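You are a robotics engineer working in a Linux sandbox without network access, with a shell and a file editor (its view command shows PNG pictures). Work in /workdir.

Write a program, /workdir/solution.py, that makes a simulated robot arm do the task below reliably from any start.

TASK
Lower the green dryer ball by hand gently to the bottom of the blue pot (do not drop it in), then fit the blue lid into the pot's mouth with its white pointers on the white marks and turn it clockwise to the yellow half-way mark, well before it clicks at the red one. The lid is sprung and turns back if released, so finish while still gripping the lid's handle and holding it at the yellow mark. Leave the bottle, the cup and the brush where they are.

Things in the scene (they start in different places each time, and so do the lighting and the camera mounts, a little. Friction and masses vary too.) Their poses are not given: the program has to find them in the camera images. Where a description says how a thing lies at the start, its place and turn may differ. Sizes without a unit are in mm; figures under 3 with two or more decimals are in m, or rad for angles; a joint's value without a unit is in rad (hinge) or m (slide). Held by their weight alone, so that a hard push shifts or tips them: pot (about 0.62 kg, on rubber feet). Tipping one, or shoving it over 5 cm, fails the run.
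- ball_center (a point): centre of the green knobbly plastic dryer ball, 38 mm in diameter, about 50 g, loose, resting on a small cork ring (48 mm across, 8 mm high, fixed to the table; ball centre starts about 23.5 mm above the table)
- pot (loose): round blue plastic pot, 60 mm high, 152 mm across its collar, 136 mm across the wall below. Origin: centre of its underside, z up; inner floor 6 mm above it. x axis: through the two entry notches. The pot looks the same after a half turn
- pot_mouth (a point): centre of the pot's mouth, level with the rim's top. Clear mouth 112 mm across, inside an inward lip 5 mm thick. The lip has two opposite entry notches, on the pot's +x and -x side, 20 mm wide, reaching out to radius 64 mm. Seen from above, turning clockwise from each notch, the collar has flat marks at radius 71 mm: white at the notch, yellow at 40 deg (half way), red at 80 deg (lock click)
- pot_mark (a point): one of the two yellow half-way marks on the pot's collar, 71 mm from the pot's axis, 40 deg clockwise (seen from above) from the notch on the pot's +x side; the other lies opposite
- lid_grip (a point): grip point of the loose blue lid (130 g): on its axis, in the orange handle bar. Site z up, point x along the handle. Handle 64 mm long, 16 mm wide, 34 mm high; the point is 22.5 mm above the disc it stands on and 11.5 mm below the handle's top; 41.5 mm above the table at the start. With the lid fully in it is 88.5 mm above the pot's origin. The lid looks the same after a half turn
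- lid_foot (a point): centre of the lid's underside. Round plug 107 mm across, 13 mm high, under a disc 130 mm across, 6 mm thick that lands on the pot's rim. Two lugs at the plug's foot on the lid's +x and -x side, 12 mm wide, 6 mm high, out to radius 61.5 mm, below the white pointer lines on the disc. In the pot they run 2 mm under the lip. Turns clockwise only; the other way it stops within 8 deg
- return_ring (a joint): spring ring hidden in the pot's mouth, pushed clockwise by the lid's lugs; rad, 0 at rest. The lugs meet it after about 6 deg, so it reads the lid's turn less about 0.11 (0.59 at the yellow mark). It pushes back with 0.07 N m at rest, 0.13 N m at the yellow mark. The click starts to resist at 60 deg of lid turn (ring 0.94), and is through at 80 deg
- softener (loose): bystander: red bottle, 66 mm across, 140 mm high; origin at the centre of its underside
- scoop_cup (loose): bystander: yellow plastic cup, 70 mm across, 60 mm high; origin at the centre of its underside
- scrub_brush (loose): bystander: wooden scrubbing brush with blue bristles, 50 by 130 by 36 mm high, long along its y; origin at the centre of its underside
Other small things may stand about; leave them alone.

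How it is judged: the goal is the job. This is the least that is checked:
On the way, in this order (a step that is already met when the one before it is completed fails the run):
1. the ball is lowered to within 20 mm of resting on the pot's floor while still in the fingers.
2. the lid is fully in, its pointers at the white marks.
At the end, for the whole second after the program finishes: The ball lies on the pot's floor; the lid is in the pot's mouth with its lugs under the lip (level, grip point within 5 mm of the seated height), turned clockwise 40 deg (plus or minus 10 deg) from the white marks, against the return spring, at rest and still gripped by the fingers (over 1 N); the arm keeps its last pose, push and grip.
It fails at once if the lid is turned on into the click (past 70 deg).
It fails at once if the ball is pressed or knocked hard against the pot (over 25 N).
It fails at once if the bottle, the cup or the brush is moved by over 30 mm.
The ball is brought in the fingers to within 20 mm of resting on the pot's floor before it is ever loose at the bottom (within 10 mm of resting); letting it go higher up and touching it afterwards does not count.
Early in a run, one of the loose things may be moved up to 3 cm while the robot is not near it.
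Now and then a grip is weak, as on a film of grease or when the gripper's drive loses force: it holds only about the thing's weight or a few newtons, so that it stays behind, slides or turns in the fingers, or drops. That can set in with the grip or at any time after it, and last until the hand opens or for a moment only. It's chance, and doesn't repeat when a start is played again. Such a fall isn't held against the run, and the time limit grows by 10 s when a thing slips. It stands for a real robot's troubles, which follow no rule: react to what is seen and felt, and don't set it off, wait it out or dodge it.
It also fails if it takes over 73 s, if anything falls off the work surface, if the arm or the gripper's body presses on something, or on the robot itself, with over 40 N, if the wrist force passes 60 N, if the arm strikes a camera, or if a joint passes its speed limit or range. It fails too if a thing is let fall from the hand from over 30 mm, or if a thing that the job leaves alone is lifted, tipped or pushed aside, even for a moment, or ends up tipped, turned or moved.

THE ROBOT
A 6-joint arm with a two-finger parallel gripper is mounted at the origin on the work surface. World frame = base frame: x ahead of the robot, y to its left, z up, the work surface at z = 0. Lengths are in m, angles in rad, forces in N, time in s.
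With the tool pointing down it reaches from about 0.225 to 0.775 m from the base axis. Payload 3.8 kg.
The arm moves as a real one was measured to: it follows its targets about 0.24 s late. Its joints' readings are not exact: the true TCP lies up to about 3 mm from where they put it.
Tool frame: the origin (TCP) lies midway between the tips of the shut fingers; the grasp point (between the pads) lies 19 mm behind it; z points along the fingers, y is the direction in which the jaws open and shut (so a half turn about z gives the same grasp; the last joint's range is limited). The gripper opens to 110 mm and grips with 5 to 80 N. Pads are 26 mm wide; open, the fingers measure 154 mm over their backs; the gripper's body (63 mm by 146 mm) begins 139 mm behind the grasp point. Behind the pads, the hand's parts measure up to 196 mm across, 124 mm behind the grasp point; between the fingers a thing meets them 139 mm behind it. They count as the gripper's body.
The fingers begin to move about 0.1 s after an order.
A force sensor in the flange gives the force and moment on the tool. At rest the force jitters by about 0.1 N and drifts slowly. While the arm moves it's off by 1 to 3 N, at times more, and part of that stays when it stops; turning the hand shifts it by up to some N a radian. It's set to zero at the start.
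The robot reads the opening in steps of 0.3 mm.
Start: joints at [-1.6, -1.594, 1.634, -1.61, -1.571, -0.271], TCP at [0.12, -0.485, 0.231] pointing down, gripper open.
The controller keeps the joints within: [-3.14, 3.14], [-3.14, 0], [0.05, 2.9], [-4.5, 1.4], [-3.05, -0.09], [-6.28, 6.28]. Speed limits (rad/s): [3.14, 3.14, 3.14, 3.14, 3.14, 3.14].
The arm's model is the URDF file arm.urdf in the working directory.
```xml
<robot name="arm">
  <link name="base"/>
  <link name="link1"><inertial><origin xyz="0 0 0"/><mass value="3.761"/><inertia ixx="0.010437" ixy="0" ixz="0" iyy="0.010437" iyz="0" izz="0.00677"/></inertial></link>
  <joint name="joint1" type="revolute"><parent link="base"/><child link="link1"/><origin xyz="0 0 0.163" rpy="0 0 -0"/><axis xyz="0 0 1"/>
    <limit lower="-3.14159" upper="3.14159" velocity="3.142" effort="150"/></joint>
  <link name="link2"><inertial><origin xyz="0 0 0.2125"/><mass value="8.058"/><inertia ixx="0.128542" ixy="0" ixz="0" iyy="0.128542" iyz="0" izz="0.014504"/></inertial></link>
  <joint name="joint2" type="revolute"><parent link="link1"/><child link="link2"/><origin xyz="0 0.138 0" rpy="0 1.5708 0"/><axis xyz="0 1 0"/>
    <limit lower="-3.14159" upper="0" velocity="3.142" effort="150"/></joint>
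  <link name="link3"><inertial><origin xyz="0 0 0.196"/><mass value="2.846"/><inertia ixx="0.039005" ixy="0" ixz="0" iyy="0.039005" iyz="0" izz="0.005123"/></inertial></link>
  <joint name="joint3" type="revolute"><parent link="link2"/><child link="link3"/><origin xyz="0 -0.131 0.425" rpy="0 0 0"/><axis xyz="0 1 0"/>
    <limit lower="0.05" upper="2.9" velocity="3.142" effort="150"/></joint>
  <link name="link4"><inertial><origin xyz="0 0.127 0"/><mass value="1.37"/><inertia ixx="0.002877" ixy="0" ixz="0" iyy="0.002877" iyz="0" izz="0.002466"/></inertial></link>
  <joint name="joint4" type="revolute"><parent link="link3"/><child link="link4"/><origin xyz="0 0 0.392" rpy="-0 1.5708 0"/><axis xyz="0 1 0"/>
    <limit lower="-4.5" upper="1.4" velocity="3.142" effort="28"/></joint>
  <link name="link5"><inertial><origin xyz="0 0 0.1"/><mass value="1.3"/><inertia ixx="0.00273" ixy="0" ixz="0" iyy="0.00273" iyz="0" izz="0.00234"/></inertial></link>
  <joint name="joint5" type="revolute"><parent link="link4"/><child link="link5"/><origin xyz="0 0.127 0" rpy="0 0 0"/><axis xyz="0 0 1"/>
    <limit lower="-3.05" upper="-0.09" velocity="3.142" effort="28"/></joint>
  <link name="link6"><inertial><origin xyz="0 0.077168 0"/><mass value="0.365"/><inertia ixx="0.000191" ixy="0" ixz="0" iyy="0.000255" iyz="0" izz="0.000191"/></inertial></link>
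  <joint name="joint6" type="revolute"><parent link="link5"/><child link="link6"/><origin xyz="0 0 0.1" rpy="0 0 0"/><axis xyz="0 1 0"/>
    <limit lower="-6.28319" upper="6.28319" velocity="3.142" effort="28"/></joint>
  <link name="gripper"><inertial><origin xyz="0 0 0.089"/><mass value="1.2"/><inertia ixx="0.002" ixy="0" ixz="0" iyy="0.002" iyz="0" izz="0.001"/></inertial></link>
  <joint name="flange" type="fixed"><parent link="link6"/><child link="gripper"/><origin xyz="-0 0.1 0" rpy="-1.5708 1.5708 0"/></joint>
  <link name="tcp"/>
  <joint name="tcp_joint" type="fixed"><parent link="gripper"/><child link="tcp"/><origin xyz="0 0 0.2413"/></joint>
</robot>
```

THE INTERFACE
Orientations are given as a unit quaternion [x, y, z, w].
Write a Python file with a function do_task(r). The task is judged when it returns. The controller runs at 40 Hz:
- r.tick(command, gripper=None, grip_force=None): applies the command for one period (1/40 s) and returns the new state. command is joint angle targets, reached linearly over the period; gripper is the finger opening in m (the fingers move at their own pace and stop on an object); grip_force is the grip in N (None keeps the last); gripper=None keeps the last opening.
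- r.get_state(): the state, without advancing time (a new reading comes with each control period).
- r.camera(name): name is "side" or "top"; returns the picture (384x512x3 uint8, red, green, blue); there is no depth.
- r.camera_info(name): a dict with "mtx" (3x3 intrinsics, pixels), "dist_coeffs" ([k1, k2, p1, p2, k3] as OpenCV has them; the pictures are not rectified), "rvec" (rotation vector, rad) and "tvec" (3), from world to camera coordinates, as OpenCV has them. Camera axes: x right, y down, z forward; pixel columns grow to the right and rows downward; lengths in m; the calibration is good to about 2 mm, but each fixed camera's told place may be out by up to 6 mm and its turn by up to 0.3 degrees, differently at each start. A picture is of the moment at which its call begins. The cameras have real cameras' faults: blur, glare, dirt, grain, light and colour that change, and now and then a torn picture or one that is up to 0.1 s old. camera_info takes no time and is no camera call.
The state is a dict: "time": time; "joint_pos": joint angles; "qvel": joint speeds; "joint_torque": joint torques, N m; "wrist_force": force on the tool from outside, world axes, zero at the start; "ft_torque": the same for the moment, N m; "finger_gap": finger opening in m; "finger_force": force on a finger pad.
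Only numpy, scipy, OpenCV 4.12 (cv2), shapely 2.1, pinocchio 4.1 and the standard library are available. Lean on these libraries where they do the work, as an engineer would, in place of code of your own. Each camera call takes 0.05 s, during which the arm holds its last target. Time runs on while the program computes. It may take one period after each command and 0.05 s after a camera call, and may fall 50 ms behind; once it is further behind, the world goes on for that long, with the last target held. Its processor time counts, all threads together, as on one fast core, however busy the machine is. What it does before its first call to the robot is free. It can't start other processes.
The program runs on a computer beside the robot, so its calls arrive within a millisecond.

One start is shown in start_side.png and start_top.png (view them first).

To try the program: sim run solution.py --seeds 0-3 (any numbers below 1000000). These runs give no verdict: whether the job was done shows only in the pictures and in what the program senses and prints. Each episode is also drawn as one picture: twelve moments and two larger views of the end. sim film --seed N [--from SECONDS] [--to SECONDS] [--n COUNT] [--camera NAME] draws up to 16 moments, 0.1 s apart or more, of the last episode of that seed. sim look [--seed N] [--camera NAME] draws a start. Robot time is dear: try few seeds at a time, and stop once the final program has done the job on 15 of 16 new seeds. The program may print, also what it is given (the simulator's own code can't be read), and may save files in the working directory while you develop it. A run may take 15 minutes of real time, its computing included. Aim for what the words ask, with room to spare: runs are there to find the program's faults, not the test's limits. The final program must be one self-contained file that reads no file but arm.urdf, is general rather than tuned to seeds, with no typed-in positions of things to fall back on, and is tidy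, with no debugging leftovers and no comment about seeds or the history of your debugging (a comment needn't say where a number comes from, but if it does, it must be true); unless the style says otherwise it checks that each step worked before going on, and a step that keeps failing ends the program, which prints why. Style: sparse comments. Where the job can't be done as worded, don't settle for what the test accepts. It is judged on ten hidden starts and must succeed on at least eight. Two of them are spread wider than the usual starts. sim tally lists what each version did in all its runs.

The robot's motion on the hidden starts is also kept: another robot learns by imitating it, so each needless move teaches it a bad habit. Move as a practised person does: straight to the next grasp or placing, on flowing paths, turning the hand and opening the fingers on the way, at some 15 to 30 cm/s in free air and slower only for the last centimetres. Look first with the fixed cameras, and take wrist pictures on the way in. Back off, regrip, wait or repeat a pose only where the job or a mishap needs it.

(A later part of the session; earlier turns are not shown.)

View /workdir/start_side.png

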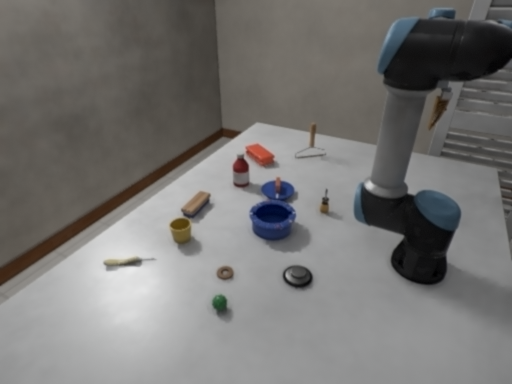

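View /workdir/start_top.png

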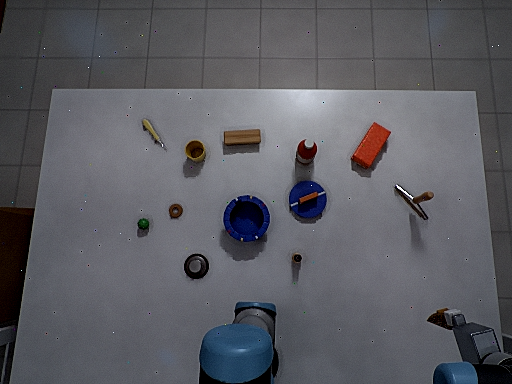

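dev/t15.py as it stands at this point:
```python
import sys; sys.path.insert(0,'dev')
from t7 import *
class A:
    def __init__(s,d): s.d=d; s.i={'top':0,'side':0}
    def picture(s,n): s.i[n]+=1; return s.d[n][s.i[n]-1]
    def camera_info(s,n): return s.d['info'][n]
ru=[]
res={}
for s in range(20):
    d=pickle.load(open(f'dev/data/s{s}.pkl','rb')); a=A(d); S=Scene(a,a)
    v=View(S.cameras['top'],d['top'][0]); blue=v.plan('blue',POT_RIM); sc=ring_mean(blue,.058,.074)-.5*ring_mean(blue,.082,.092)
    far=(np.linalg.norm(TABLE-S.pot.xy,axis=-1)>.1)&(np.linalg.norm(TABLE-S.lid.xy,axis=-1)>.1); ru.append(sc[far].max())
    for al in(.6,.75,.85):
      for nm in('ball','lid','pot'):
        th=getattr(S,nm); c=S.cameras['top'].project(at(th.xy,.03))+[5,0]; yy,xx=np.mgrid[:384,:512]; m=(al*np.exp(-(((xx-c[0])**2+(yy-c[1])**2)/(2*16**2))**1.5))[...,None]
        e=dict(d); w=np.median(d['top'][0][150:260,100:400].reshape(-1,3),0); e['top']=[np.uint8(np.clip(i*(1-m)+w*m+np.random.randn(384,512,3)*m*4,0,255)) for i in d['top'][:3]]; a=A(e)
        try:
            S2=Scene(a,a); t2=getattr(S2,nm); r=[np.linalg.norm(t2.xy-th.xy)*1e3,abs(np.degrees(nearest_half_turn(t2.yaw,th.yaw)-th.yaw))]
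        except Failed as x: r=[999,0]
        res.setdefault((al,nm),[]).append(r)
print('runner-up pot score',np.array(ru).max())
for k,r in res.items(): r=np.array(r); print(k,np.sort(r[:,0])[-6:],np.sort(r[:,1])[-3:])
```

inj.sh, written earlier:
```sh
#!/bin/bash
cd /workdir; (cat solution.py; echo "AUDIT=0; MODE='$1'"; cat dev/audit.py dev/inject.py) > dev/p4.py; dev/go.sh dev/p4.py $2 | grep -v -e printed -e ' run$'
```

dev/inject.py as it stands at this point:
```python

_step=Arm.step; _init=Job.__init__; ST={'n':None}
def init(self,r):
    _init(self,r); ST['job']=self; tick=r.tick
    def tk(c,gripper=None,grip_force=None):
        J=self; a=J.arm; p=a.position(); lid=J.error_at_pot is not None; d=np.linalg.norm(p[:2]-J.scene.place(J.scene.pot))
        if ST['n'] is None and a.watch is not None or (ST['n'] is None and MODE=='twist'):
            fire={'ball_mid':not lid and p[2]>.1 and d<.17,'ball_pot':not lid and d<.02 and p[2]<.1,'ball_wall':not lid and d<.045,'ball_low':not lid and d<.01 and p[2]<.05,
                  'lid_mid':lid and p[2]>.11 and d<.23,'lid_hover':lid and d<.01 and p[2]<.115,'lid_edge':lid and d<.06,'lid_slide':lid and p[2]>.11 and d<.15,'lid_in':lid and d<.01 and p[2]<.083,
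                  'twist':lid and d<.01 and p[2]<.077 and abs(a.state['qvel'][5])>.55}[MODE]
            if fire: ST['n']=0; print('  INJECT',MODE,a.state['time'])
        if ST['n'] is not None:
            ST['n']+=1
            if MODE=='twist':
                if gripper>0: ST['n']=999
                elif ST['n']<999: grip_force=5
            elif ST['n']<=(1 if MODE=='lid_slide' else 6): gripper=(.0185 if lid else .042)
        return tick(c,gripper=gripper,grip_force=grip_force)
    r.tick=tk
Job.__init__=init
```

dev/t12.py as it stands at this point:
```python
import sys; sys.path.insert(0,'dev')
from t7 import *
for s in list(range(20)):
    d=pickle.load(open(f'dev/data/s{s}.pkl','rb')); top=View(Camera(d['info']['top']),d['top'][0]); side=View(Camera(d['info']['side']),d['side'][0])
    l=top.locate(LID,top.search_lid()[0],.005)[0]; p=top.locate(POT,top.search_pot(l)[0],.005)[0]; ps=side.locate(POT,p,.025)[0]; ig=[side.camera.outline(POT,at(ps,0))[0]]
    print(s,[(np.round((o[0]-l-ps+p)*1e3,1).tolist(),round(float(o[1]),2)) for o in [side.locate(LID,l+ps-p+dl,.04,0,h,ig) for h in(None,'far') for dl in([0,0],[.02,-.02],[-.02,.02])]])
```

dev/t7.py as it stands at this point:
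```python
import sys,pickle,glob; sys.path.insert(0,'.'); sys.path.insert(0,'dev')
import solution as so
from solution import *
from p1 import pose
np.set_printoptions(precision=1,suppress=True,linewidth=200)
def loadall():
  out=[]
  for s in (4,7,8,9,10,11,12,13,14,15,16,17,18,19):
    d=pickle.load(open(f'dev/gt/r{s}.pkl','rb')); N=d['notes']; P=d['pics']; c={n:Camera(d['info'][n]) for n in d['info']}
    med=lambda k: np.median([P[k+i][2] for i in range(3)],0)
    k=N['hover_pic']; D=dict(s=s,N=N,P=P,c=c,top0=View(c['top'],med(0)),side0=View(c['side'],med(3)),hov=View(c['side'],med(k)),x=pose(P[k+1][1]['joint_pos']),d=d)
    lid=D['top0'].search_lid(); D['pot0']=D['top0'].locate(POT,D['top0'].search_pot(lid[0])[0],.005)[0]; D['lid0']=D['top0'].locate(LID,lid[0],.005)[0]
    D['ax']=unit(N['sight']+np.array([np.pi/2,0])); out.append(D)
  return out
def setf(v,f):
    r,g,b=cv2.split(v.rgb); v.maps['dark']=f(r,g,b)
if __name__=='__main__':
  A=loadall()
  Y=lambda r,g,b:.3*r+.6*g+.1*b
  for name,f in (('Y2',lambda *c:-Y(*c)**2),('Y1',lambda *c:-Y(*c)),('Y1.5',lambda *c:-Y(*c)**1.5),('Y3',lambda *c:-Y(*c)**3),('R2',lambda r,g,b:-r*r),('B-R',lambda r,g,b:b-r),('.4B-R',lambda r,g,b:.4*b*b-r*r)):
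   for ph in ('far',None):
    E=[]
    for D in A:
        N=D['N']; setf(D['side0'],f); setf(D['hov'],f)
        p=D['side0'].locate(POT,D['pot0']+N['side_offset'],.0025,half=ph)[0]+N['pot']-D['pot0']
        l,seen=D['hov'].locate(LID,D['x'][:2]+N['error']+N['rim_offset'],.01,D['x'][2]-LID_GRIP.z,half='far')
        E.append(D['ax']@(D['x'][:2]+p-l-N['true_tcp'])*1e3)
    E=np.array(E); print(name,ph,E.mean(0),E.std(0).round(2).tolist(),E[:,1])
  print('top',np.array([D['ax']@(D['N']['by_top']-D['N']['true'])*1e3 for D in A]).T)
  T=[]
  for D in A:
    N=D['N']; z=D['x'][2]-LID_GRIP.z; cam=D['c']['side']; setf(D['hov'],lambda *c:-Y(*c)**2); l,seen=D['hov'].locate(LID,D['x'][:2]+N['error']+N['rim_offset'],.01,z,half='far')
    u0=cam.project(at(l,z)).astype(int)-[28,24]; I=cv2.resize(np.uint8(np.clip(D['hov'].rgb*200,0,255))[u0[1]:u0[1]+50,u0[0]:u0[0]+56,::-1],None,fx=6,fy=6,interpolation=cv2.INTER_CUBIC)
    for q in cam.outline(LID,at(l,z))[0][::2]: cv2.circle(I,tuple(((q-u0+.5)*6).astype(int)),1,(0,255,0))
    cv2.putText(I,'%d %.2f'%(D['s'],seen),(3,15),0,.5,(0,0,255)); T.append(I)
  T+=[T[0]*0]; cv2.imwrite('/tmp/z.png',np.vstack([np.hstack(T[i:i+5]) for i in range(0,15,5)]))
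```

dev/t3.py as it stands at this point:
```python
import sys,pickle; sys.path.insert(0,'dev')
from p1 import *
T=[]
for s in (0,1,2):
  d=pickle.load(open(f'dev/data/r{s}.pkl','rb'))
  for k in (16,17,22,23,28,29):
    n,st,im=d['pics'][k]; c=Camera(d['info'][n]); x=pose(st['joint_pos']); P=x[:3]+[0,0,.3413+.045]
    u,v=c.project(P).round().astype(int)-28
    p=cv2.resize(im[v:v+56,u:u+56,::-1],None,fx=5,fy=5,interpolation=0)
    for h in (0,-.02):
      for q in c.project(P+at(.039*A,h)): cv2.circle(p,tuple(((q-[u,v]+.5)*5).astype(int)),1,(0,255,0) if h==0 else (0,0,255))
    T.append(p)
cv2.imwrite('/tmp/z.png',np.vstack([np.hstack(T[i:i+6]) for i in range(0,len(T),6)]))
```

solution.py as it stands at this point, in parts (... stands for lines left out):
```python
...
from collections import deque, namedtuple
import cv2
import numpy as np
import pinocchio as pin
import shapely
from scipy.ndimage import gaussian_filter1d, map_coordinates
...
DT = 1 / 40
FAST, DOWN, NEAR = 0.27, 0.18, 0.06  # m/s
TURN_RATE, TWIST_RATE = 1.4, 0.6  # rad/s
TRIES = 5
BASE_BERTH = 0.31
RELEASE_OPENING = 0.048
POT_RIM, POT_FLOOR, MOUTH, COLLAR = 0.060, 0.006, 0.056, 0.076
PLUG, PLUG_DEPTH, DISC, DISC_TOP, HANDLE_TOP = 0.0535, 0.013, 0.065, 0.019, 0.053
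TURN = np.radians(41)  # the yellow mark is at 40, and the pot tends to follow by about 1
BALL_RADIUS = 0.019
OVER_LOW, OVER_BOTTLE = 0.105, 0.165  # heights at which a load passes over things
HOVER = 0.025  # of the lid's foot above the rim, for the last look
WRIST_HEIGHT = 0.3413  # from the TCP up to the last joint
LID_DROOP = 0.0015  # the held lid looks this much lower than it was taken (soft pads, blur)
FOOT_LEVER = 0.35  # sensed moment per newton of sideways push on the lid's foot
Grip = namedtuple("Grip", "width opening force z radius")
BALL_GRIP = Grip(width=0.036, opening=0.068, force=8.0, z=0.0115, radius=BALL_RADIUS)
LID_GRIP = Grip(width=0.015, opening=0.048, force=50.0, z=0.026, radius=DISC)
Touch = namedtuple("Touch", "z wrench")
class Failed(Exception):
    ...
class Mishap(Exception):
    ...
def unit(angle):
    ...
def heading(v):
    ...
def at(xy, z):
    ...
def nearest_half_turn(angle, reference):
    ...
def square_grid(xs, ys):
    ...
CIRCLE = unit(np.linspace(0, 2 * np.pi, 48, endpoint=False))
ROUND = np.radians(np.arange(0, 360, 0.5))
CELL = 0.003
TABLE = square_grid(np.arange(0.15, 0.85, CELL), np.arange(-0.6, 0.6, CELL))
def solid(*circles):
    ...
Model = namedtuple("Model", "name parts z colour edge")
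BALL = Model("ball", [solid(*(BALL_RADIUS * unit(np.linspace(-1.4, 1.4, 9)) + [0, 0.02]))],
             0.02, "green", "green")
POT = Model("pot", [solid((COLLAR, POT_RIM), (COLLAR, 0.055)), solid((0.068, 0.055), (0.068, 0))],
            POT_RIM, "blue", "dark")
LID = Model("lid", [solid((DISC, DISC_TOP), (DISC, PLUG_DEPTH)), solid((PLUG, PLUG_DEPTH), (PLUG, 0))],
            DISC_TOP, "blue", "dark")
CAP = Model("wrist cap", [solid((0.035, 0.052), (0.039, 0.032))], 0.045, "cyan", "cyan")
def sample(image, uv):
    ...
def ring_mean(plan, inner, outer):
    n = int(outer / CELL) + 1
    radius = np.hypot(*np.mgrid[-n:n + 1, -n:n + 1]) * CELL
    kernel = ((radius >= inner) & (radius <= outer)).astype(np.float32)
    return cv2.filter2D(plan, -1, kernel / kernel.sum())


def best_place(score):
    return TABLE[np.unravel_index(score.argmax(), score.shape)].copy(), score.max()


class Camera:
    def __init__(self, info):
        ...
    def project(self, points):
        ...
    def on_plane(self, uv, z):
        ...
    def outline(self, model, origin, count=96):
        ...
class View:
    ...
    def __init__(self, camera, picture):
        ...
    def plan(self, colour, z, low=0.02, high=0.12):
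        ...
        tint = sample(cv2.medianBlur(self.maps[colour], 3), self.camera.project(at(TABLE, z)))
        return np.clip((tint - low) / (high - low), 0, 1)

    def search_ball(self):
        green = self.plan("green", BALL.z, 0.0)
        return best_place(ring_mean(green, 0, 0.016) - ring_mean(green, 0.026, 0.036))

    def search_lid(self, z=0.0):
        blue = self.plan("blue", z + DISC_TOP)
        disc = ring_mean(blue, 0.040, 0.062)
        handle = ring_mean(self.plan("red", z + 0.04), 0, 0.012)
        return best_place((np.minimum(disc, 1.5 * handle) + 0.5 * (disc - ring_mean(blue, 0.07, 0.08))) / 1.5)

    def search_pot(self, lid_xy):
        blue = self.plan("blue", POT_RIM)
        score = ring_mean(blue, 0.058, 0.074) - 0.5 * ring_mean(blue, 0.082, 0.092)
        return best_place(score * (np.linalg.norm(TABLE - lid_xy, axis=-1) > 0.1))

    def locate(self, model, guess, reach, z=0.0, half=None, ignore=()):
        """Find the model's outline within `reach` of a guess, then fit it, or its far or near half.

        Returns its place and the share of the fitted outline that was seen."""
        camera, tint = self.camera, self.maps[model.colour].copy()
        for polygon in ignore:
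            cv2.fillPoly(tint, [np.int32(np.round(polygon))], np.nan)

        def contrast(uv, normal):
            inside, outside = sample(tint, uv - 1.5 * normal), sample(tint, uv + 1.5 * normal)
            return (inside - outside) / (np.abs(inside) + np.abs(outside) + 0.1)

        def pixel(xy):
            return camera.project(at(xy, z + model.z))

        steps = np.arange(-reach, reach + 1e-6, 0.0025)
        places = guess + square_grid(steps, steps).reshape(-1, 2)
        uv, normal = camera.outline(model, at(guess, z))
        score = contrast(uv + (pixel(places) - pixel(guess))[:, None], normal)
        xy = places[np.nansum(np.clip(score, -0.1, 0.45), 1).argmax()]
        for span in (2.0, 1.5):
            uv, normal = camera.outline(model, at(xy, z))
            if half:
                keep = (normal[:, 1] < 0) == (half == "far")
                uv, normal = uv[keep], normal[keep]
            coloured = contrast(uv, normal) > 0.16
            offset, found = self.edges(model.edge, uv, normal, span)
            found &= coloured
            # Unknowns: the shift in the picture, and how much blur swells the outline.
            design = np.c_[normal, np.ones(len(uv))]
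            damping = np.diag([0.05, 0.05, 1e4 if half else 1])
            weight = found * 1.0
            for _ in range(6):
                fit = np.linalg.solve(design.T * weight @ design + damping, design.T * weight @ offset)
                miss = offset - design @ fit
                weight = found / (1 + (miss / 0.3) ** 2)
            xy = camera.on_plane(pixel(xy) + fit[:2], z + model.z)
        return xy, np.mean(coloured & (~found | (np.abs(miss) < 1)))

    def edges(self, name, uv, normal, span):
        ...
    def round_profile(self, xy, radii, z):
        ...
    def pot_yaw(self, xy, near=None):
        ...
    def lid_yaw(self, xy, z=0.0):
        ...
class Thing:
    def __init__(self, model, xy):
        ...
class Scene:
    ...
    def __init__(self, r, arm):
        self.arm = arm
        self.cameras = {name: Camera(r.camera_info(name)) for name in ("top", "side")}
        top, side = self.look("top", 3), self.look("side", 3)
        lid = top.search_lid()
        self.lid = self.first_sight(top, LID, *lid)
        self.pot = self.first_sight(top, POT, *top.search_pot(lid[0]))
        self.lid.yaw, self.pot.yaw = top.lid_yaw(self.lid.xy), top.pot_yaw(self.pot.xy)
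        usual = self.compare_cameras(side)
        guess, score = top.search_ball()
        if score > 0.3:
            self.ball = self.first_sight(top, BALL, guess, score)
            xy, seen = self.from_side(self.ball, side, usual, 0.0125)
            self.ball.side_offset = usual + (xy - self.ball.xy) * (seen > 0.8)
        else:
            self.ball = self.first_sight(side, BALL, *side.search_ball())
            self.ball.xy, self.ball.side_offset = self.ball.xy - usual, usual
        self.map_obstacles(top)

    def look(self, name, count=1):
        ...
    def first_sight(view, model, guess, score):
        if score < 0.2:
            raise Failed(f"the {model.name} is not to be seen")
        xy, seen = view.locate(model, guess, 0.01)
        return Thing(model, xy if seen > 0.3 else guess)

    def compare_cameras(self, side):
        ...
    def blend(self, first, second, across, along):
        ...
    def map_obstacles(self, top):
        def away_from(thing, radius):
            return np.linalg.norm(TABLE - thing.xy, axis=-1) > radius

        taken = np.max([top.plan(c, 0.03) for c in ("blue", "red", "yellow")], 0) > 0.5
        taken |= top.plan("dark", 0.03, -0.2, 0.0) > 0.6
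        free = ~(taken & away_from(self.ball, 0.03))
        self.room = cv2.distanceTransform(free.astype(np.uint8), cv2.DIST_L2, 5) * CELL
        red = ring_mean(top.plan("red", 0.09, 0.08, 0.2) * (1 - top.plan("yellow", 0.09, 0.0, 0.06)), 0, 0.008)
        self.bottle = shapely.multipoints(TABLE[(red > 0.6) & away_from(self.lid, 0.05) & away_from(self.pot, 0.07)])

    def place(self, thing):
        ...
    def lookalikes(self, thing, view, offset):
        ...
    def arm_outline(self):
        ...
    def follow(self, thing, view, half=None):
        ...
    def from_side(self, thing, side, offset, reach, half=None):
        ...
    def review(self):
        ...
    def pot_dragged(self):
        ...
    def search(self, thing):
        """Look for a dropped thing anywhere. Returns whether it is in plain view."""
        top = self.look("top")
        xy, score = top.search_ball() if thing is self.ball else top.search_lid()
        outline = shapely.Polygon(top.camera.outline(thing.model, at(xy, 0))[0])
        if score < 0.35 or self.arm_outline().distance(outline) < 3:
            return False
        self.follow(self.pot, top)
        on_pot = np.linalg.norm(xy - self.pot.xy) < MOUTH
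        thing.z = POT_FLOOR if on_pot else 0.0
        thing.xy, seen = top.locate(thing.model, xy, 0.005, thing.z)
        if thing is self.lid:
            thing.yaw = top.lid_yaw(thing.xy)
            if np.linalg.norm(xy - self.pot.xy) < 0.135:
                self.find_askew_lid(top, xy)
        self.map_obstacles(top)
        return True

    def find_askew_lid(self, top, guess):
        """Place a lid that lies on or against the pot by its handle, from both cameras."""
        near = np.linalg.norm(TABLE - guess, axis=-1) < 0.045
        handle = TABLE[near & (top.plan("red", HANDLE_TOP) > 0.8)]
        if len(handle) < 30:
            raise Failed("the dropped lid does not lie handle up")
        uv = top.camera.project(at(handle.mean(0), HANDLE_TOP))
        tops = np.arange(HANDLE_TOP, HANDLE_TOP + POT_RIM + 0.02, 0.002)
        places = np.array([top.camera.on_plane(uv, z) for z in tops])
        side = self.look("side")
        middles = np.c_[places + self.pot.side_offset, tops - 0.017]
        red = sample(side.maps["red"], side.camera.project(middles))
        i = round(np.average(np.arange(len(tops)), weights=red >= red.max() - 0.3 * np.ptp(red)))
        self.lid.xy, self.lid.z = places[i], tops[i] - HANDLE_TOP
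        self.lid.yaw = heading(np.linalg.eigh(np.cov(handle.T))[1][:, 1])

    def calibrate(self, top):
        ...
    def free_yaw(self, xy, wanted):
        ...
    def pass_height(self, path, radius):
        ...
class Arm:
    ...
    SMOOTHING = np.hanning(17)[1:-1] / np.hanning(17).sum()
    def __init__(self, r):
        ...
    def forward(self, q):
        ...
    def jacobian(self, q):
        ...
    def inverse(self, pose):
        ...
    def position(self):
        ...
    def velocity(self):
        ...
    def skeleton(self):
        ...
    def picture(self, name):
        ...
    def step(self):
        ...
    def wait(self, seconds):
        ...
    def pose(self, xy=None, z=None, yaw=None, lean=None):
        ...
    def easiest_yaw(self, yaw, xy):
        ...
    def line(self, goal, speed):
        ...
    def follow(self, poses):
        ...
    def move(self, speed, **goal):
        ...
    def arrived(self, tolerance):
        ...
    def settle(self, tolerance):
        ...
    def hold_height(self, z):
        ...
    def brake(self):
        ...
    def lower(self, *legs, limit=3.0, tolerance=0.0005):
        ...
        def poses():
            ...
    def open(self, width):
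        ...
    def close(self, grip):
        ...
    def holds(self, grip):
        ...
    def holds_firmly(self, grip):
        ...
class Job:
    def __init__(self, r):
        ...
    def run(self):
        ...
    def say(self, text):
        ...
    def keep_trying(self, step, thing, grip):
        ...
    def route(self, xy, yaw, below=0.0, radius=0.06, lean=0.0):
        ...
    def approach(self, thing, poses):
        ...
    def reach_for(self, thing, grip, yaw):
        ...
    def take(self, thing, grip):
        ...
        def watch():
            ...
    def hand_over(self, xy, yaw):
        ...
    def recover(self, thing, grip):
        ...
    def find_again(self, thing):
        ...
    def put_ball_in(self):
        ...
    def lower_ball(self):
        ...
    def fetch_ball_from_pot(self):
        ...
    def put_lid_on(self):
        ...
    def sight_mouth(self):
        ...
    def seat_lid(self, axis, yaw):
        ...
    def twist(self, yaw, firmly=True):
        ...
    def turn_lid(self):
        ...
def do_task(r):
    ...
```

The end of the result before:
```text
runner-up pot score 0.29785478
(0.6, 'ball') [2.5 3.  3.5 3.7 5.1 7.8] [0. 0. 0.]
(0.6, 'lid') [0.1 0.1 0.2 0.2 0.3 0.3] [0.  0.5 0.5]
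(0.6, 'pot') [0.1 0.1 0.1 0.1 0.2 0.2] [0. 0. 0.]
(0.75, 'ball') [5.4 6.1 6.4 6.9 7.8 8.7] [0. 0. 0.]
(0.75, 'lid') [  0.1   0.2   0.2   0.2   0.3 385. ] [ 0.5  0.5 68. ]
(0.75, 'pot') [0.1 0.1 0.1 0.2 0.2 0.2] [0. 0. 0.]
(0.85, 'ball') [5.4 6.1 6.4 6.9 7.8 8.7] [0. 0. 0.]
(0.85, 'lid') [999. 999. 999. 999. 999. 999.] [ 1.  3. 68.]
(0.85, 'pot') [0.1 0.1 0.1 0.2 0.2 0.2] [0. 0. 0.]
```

```bash
cd /workdir; python3 - <<'E'
exec(open('dev/ed.py').read())
between("    def search_lid","    def locate(",'''    def search_lid(self, allowed=True):
        blue = self.plan("blue", DISC_TOP, 0.01, 0.08)
        disc = ring_mean(blue, 0.040, 0.062)
        handle = np.minimum(1.5 * ring_mean(self.plan("red", 0.04), 0, 0.012), disc)
        return best_place(allowed * (disc - 0.5 * ring_mean(blue, 0.07, 0.08) + handle) / 2)

    def search_pot(self):
        blue = self.plan("blue", POT_RIM)
        handle = ring_mean(self.plan("red", HANDLE_TOP), 0, 0.02)
        return best_place(ring_mean(blue, 0.058, 0.074) - 0.5 * ring_mean(blue, 0.082, 0.092) - handle)

''')
rep('''        lid = top.search_lid()
        self.lid = self.first_sight(top, LID, *lid)
        self.pot = self.first_sight(top, POT, *top.search_pot(lid[0]))
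''','''        self.pot = self.first_sight(top, POT, *top.search_pot())
        self.lid = self.first_sight(top, LID, *top.search_lid(beyond(self.pot.xy, 0.12) & beyond(0, 0.25)))
''')
rep('''def best_place''','''def beyond(xy, radius):
    return np.linalg.norm(TABLE - xy, axis=-1) > radius


def best_place''')
rep('''        def away_from(thing, radius):
            return np.linalg.norm(TABLE - thing.xy, axis=-1) > radius

''','')
rep("away_from(self.ball, 0.03)","beyond(self.ball.xy, 0.03)")
rep("away_from(self.lid, 0.05) & away_from(self.pot, 0.07)","beyond(self.lid.xy, 0.05) & beyond(self.pot.xy, 0.07)")
rep('''        near = np.linalg.norm(TABLE - guess, axis=-1) < 0.045
        handle = TABLE[near & (''','''        handle = TABLE[~beyond(guess, 0.045) & (''')
rep("if score < 0.35 or self.arm","if score < 0.45 or self.arm")
rep("        if score < 0.2:\n","        if score < 0.15:\n")
save()
p=open('dev/inject.py').read()
p=p.replace("'twist':lid and d<.01","'lid_stay':lid,'ball_stay':not lid,'twist':lid and d<.01")
p=p.replace("elif ST['n']<=(1 if MODE=='lid_slide' else 6): gripper=(.0185 if lid else .042)\n        return tick(c,gripper=gripper,grip_force=grip_force)",
"""elif MODE.endswith('stay'):
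                if ST['n']<900 and p[2]<(.053 if lid else .03):
                    st=dict(tick(c,gripper=.0175 if lid else .040,grip_force=grip_force)); st['finger_force']=grip_force; return st
                ST['n']=999
            elif ST['n']<=(2 if MODE=='lid_slide' else 6): gripper=(.0185 if lid else .042)
        return tick(c,gripper=gripper,grip_force=grip_force)""")
open('dev/inject.py','w').write(p)
E
sed -i 's/top.search_pot(l)/top.search_pot()/; s/search_pot(lid\[0\])/search_pot()/' dev/t7.py dev/t12.py
python3 dev/t15.py; dev/inj.sh lid_slide 39; dev/inj.sh lid_edge 40; dev/inj.sh lid_in 41; dev/inj.sh ball_low 42; dev/inj.sh lid_stay 43; dev/inj.sh ball_stay 44
```

```text
runner-up pot score 0.29785478
(0.6, 'ball') [2.2 2.5 3.2 3.7 5.1 7.8] [0. 0. 0.]
(0.6, 'lid') [0.1 0.1 0.1 0.2 0.3 0.3] [0.  0.5 0.5]
(0.6, 'pot') [0.1 0.1 0.1 0.1 0.1 0.2] [0. 0. 0.]
(0.75, 'ball') [5.4 6.1 6.4 6.9 7.8 8.7] [0. 0. 0.]
(0.75, 'lid') [0.1 0.1 0.1 0.2 0.2 0.2] [0.5 0.5 0.5]
(0.75, 'pot') [0.1 0.1 0.1 0.1 0.2 0.2] [0. 0. 0.]
(0.85, 'ball') [5.4 6.1 6.4 6.9 7.8 8.7] [0. 0. 0.]
(0.85, 'lid') [0.1 0.1 0.1 0.2 0.2 0.2] [0.5 0.5 0.5]
(0.85, 'pot') [0.1 0.1 0.1 0.1 0.1 0.2] [0. 0. 0.]
seed 39: ran (28.04 s, 0.12 s of it while the program computed)
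  peaks (forces smoothed over 0.04 s; joint_speed as a share of its limit): {'wrist_N': 16.96, 'joint_speed': 0.33}
      4.0 moved pot top [19.2 -1.1]
      ball along 3.3
      7.9 s: ball set down in the pot
      lid along -1.2
      INJECT lid_slide 12.2167
     14.2 s: lid: it has shifted in the fingers
      lid along -1.0
     24.3 s: lid in at the white marks
     26.3 s: done: holding the lid at the yellow mark
seed 39 drawn, picture: /workdir/pics/film_66_39.png
seed 40: ran (33.77 s, 0.25 s of it while the program computed)
  peaks (forces smoothed over 0.04 s; joint_speed as a share of its limit): {'wrist_N': 42.35, 'joint_speed': 0.31}
      1.8 moved lid top [-22.1   8.7]
      ball along 0.5
      7.4 s: ball set down in the pot
      lid along -2.9
      INJECT lid_edge 13.1667
     13.5 s: lid: it slipped out of the fingers
     17.7 s: lid: the fingers met something on the way down
      19.5 moved pot top [8.5 8.3]
     22.0 s: lid: the fingers met something on the way down
      23.4 moved pot top [9.  8.2]
     26.2 s: lid: the fingers met something on the way down
      28.1 moved pot top [8.5 6.7]
     30.5 s: lid: the fingers met something on the way down
      32.0 moved pot top [12.5 13.5]
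      32.3 moved pot top [-2.5 -4.6]
    Stopped: the lid could not be placed in 5 tries
seed 40 drawn, picture: /workdir/pics/film_67_40.png
seed 41: ran (28.05 s, 0.15 s of it while the program computed)
  peaks (forces smoothed over 0.04 s; joint_speed as a share of its limit): {'wrist_N': 13.75, 'joint_speed': 0.21}
      4.3 moved pot top [26.3  0.2]
      ball along -0.8
      7.8 s: ball set down in the pot
      lid along -0.1
      INJECT lid_in 14.05
     14.4 s: lid: it has shifted in the fingers
      lid along 0.1
     24.3 s: lid in at the white marks
     26.4 s: done: holding the lid at the yellow mark
seed 41 drawn, picture: /workdir/pics/film_68_41.png
seed 42: ran (21.92 s, 0.14 s of it while the program computed)
  peaks (forces smoothed over 0.04 s; joint_speed as a share of its limit): {'wrist_N': 14.75, 'joint_speed': 0.34}
      3.8 moved pot top [-26.4   7.9]
      ball along 2.5
      INJECT ball_low 8.9667
      9.6 s: ball set down in the pot
      lid along 0.2
     18.2 s: lid in at the white marks
     20.2 s: done: holding the lid at the yellow mark
seed 42 drawn, picture: /workdir/pics/film_69_42.png
seed 43: ran (25.81 s, 0.26 s of it while the program computed)
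  peaks (forces smoothed over 0.04 s; joint_speed as a share of its limit): {'wrist_N': 8.06, 'joint_speed': 0.35}
      3.3 moved pot top [ -1.1 -19.4]
      ball along 1.3
      9.8 s: ball set down in the pot
      lid along -2.4
      INJECT lid_stay 12.4917
     13.1 s: lid: it slipped out of the fingers
      lid along -0.9
     22.1 s: lid in at the white marks
     24.1 s: done: holding the lid at the yellow mark
seed 43 drawn, picture: /workdir/pics/film_70_43.png
seed 44: ran (24.22 s, 0.14 s of it while the program computed)
  peaks (forces smoothed over 0.04 s; joint_speed as a share of its limit): {'wrist_N': 11.23, 'joint_speed': 0.28}
      3.6 moved pot top [-21.9 -10.9]
      ball along -3.1
      INJECT ball_stay 5.5167
      6.1 s: ball: it slipped out of the fingers
      ball along 0.6
     12.2 s: ball set down in the pot
      lid along -0.7
     20.5 s: lid in at the white marks
     22.5 s: done: holding the lid at the yellow mark
seed 44 drawn, picture: /workdir/pics/film_71_44.png
```

View /workdir/pics/film_67_40.png

```bash
cd /workdir; python3 - <<'E'
import sys; sys.path.insert(0,'dev')
from t7 import *
d=pickle.load(open('dev/data/r40.pkl','rb')); P=d['pics']; T=[]
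c={n:Camera(d['info'][n]) for n in d['info']}; v=View(c['top'],P[0][2]); p=v.search_pot()[0]
for k,(n,st,im) in enumerate(P):
    if 14.5<st['time']<20.5:
        u=c[n].project(at(p,.05)).astype(int)-45; I=cv2.resize(im[u[1]:u[1]+90,u[0]:u[0]+90,::-1],None,fx=4,fy=4,interpolation=2); cv2.putText(I,'%d %.1f'%(k,st['time']),(3,15),0,.5,(0,0,255)); T.append(I)
T=T[:16]
while len(T)%4: T.append(T[0]*0)
cv2.imwrite('/tmp/z.png',np.vstack([np.hstack(T[i:i+4]) for i in range(0,len(T),4)]))
for l in d['log']:
    if 17.4<l[3]['time']<17.8: print(l[3]['time'],pose(l[3]['joint_pos'])*[1e3,1e3,1e3,57.3],l[3]['wrist_force'])
print(p)
E
```

View /tmp/z.png

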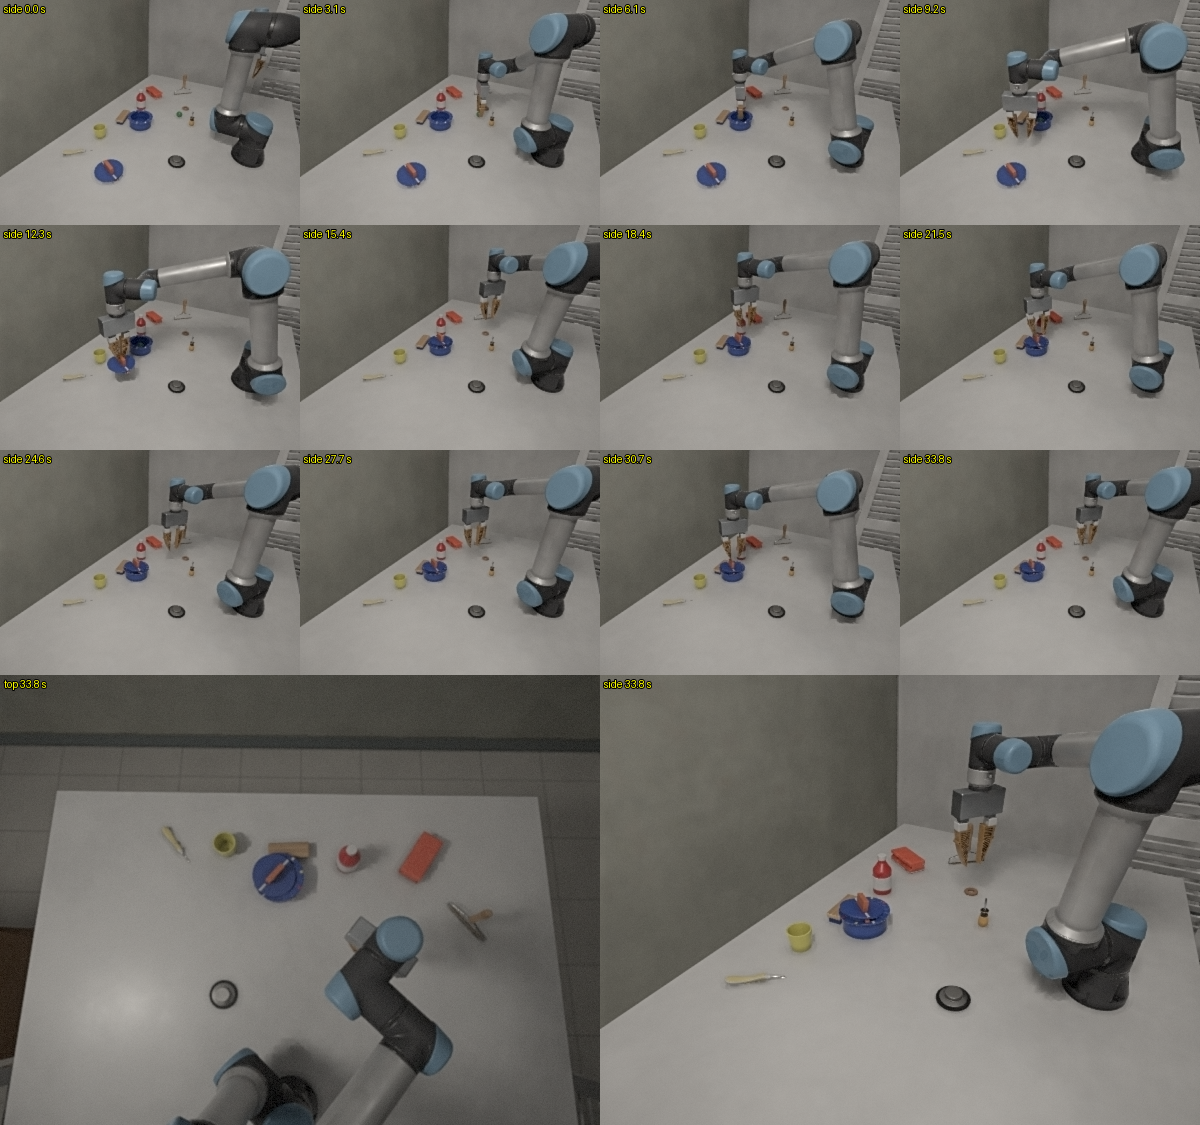

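```text
17.4167 [605.6  15.  111.1 -35.7] [ 0.2 -1.2  0. ]
17.4417 [605.6  15.1 111.9 -35.7] [ 0.1 -1.2 -0.1]
17.4667 [605.7  15.1 112.8 -35.7] [ 0.2 -1.2 -0.3]
17.4917 [605.7  15.1 113.8 -35.7] [ 0.8 -0.5 -0.6]
17.5167 [605.7  15.2 114.9 -35.7] [ 0.3 -0.6 -0.6]
17.5417 [605.8  15.2 116.1 -35.7] [-0.  -2.  -0.1]
17.5667 [605.8  15.2 117.3 -35.7] [ 0.8 -1.2 -0.7]
17.5917 [605.8  15.2 118.6 -35.7] [ 0.  -1.1 -1. ]
17.6167 [605.8  15.2 119.9 -35.7] [ 0.4 -0.8 -0.9]
17.6417 [605.8  15.2 121.2 -35.7] [ 0.2 -0.8 -1.2]
17.6667 [605.9  15.2 122.6 -35.7] [ 0.4 -1.4 -0.9]
17.6917 [605.9  15.2 124.  -35.7] [ 0.1 -1.4 -0.6]
17.7167 [605.9  15.2 125.4 -35.7] [ 0.2 -1.8 -0.7]
17.7417 [605.9  15.3 126.8 -35.7] [ 0.4 -1.7 -1.2]
17.7667 [606.   15.2 128.  -35.7] [ 0.2 -1.8  1.5]
17.7917 [606.2  15.2 128.6 -35.7] [ 0.4 -1.9  1.9]
[0.6 0. ]
```

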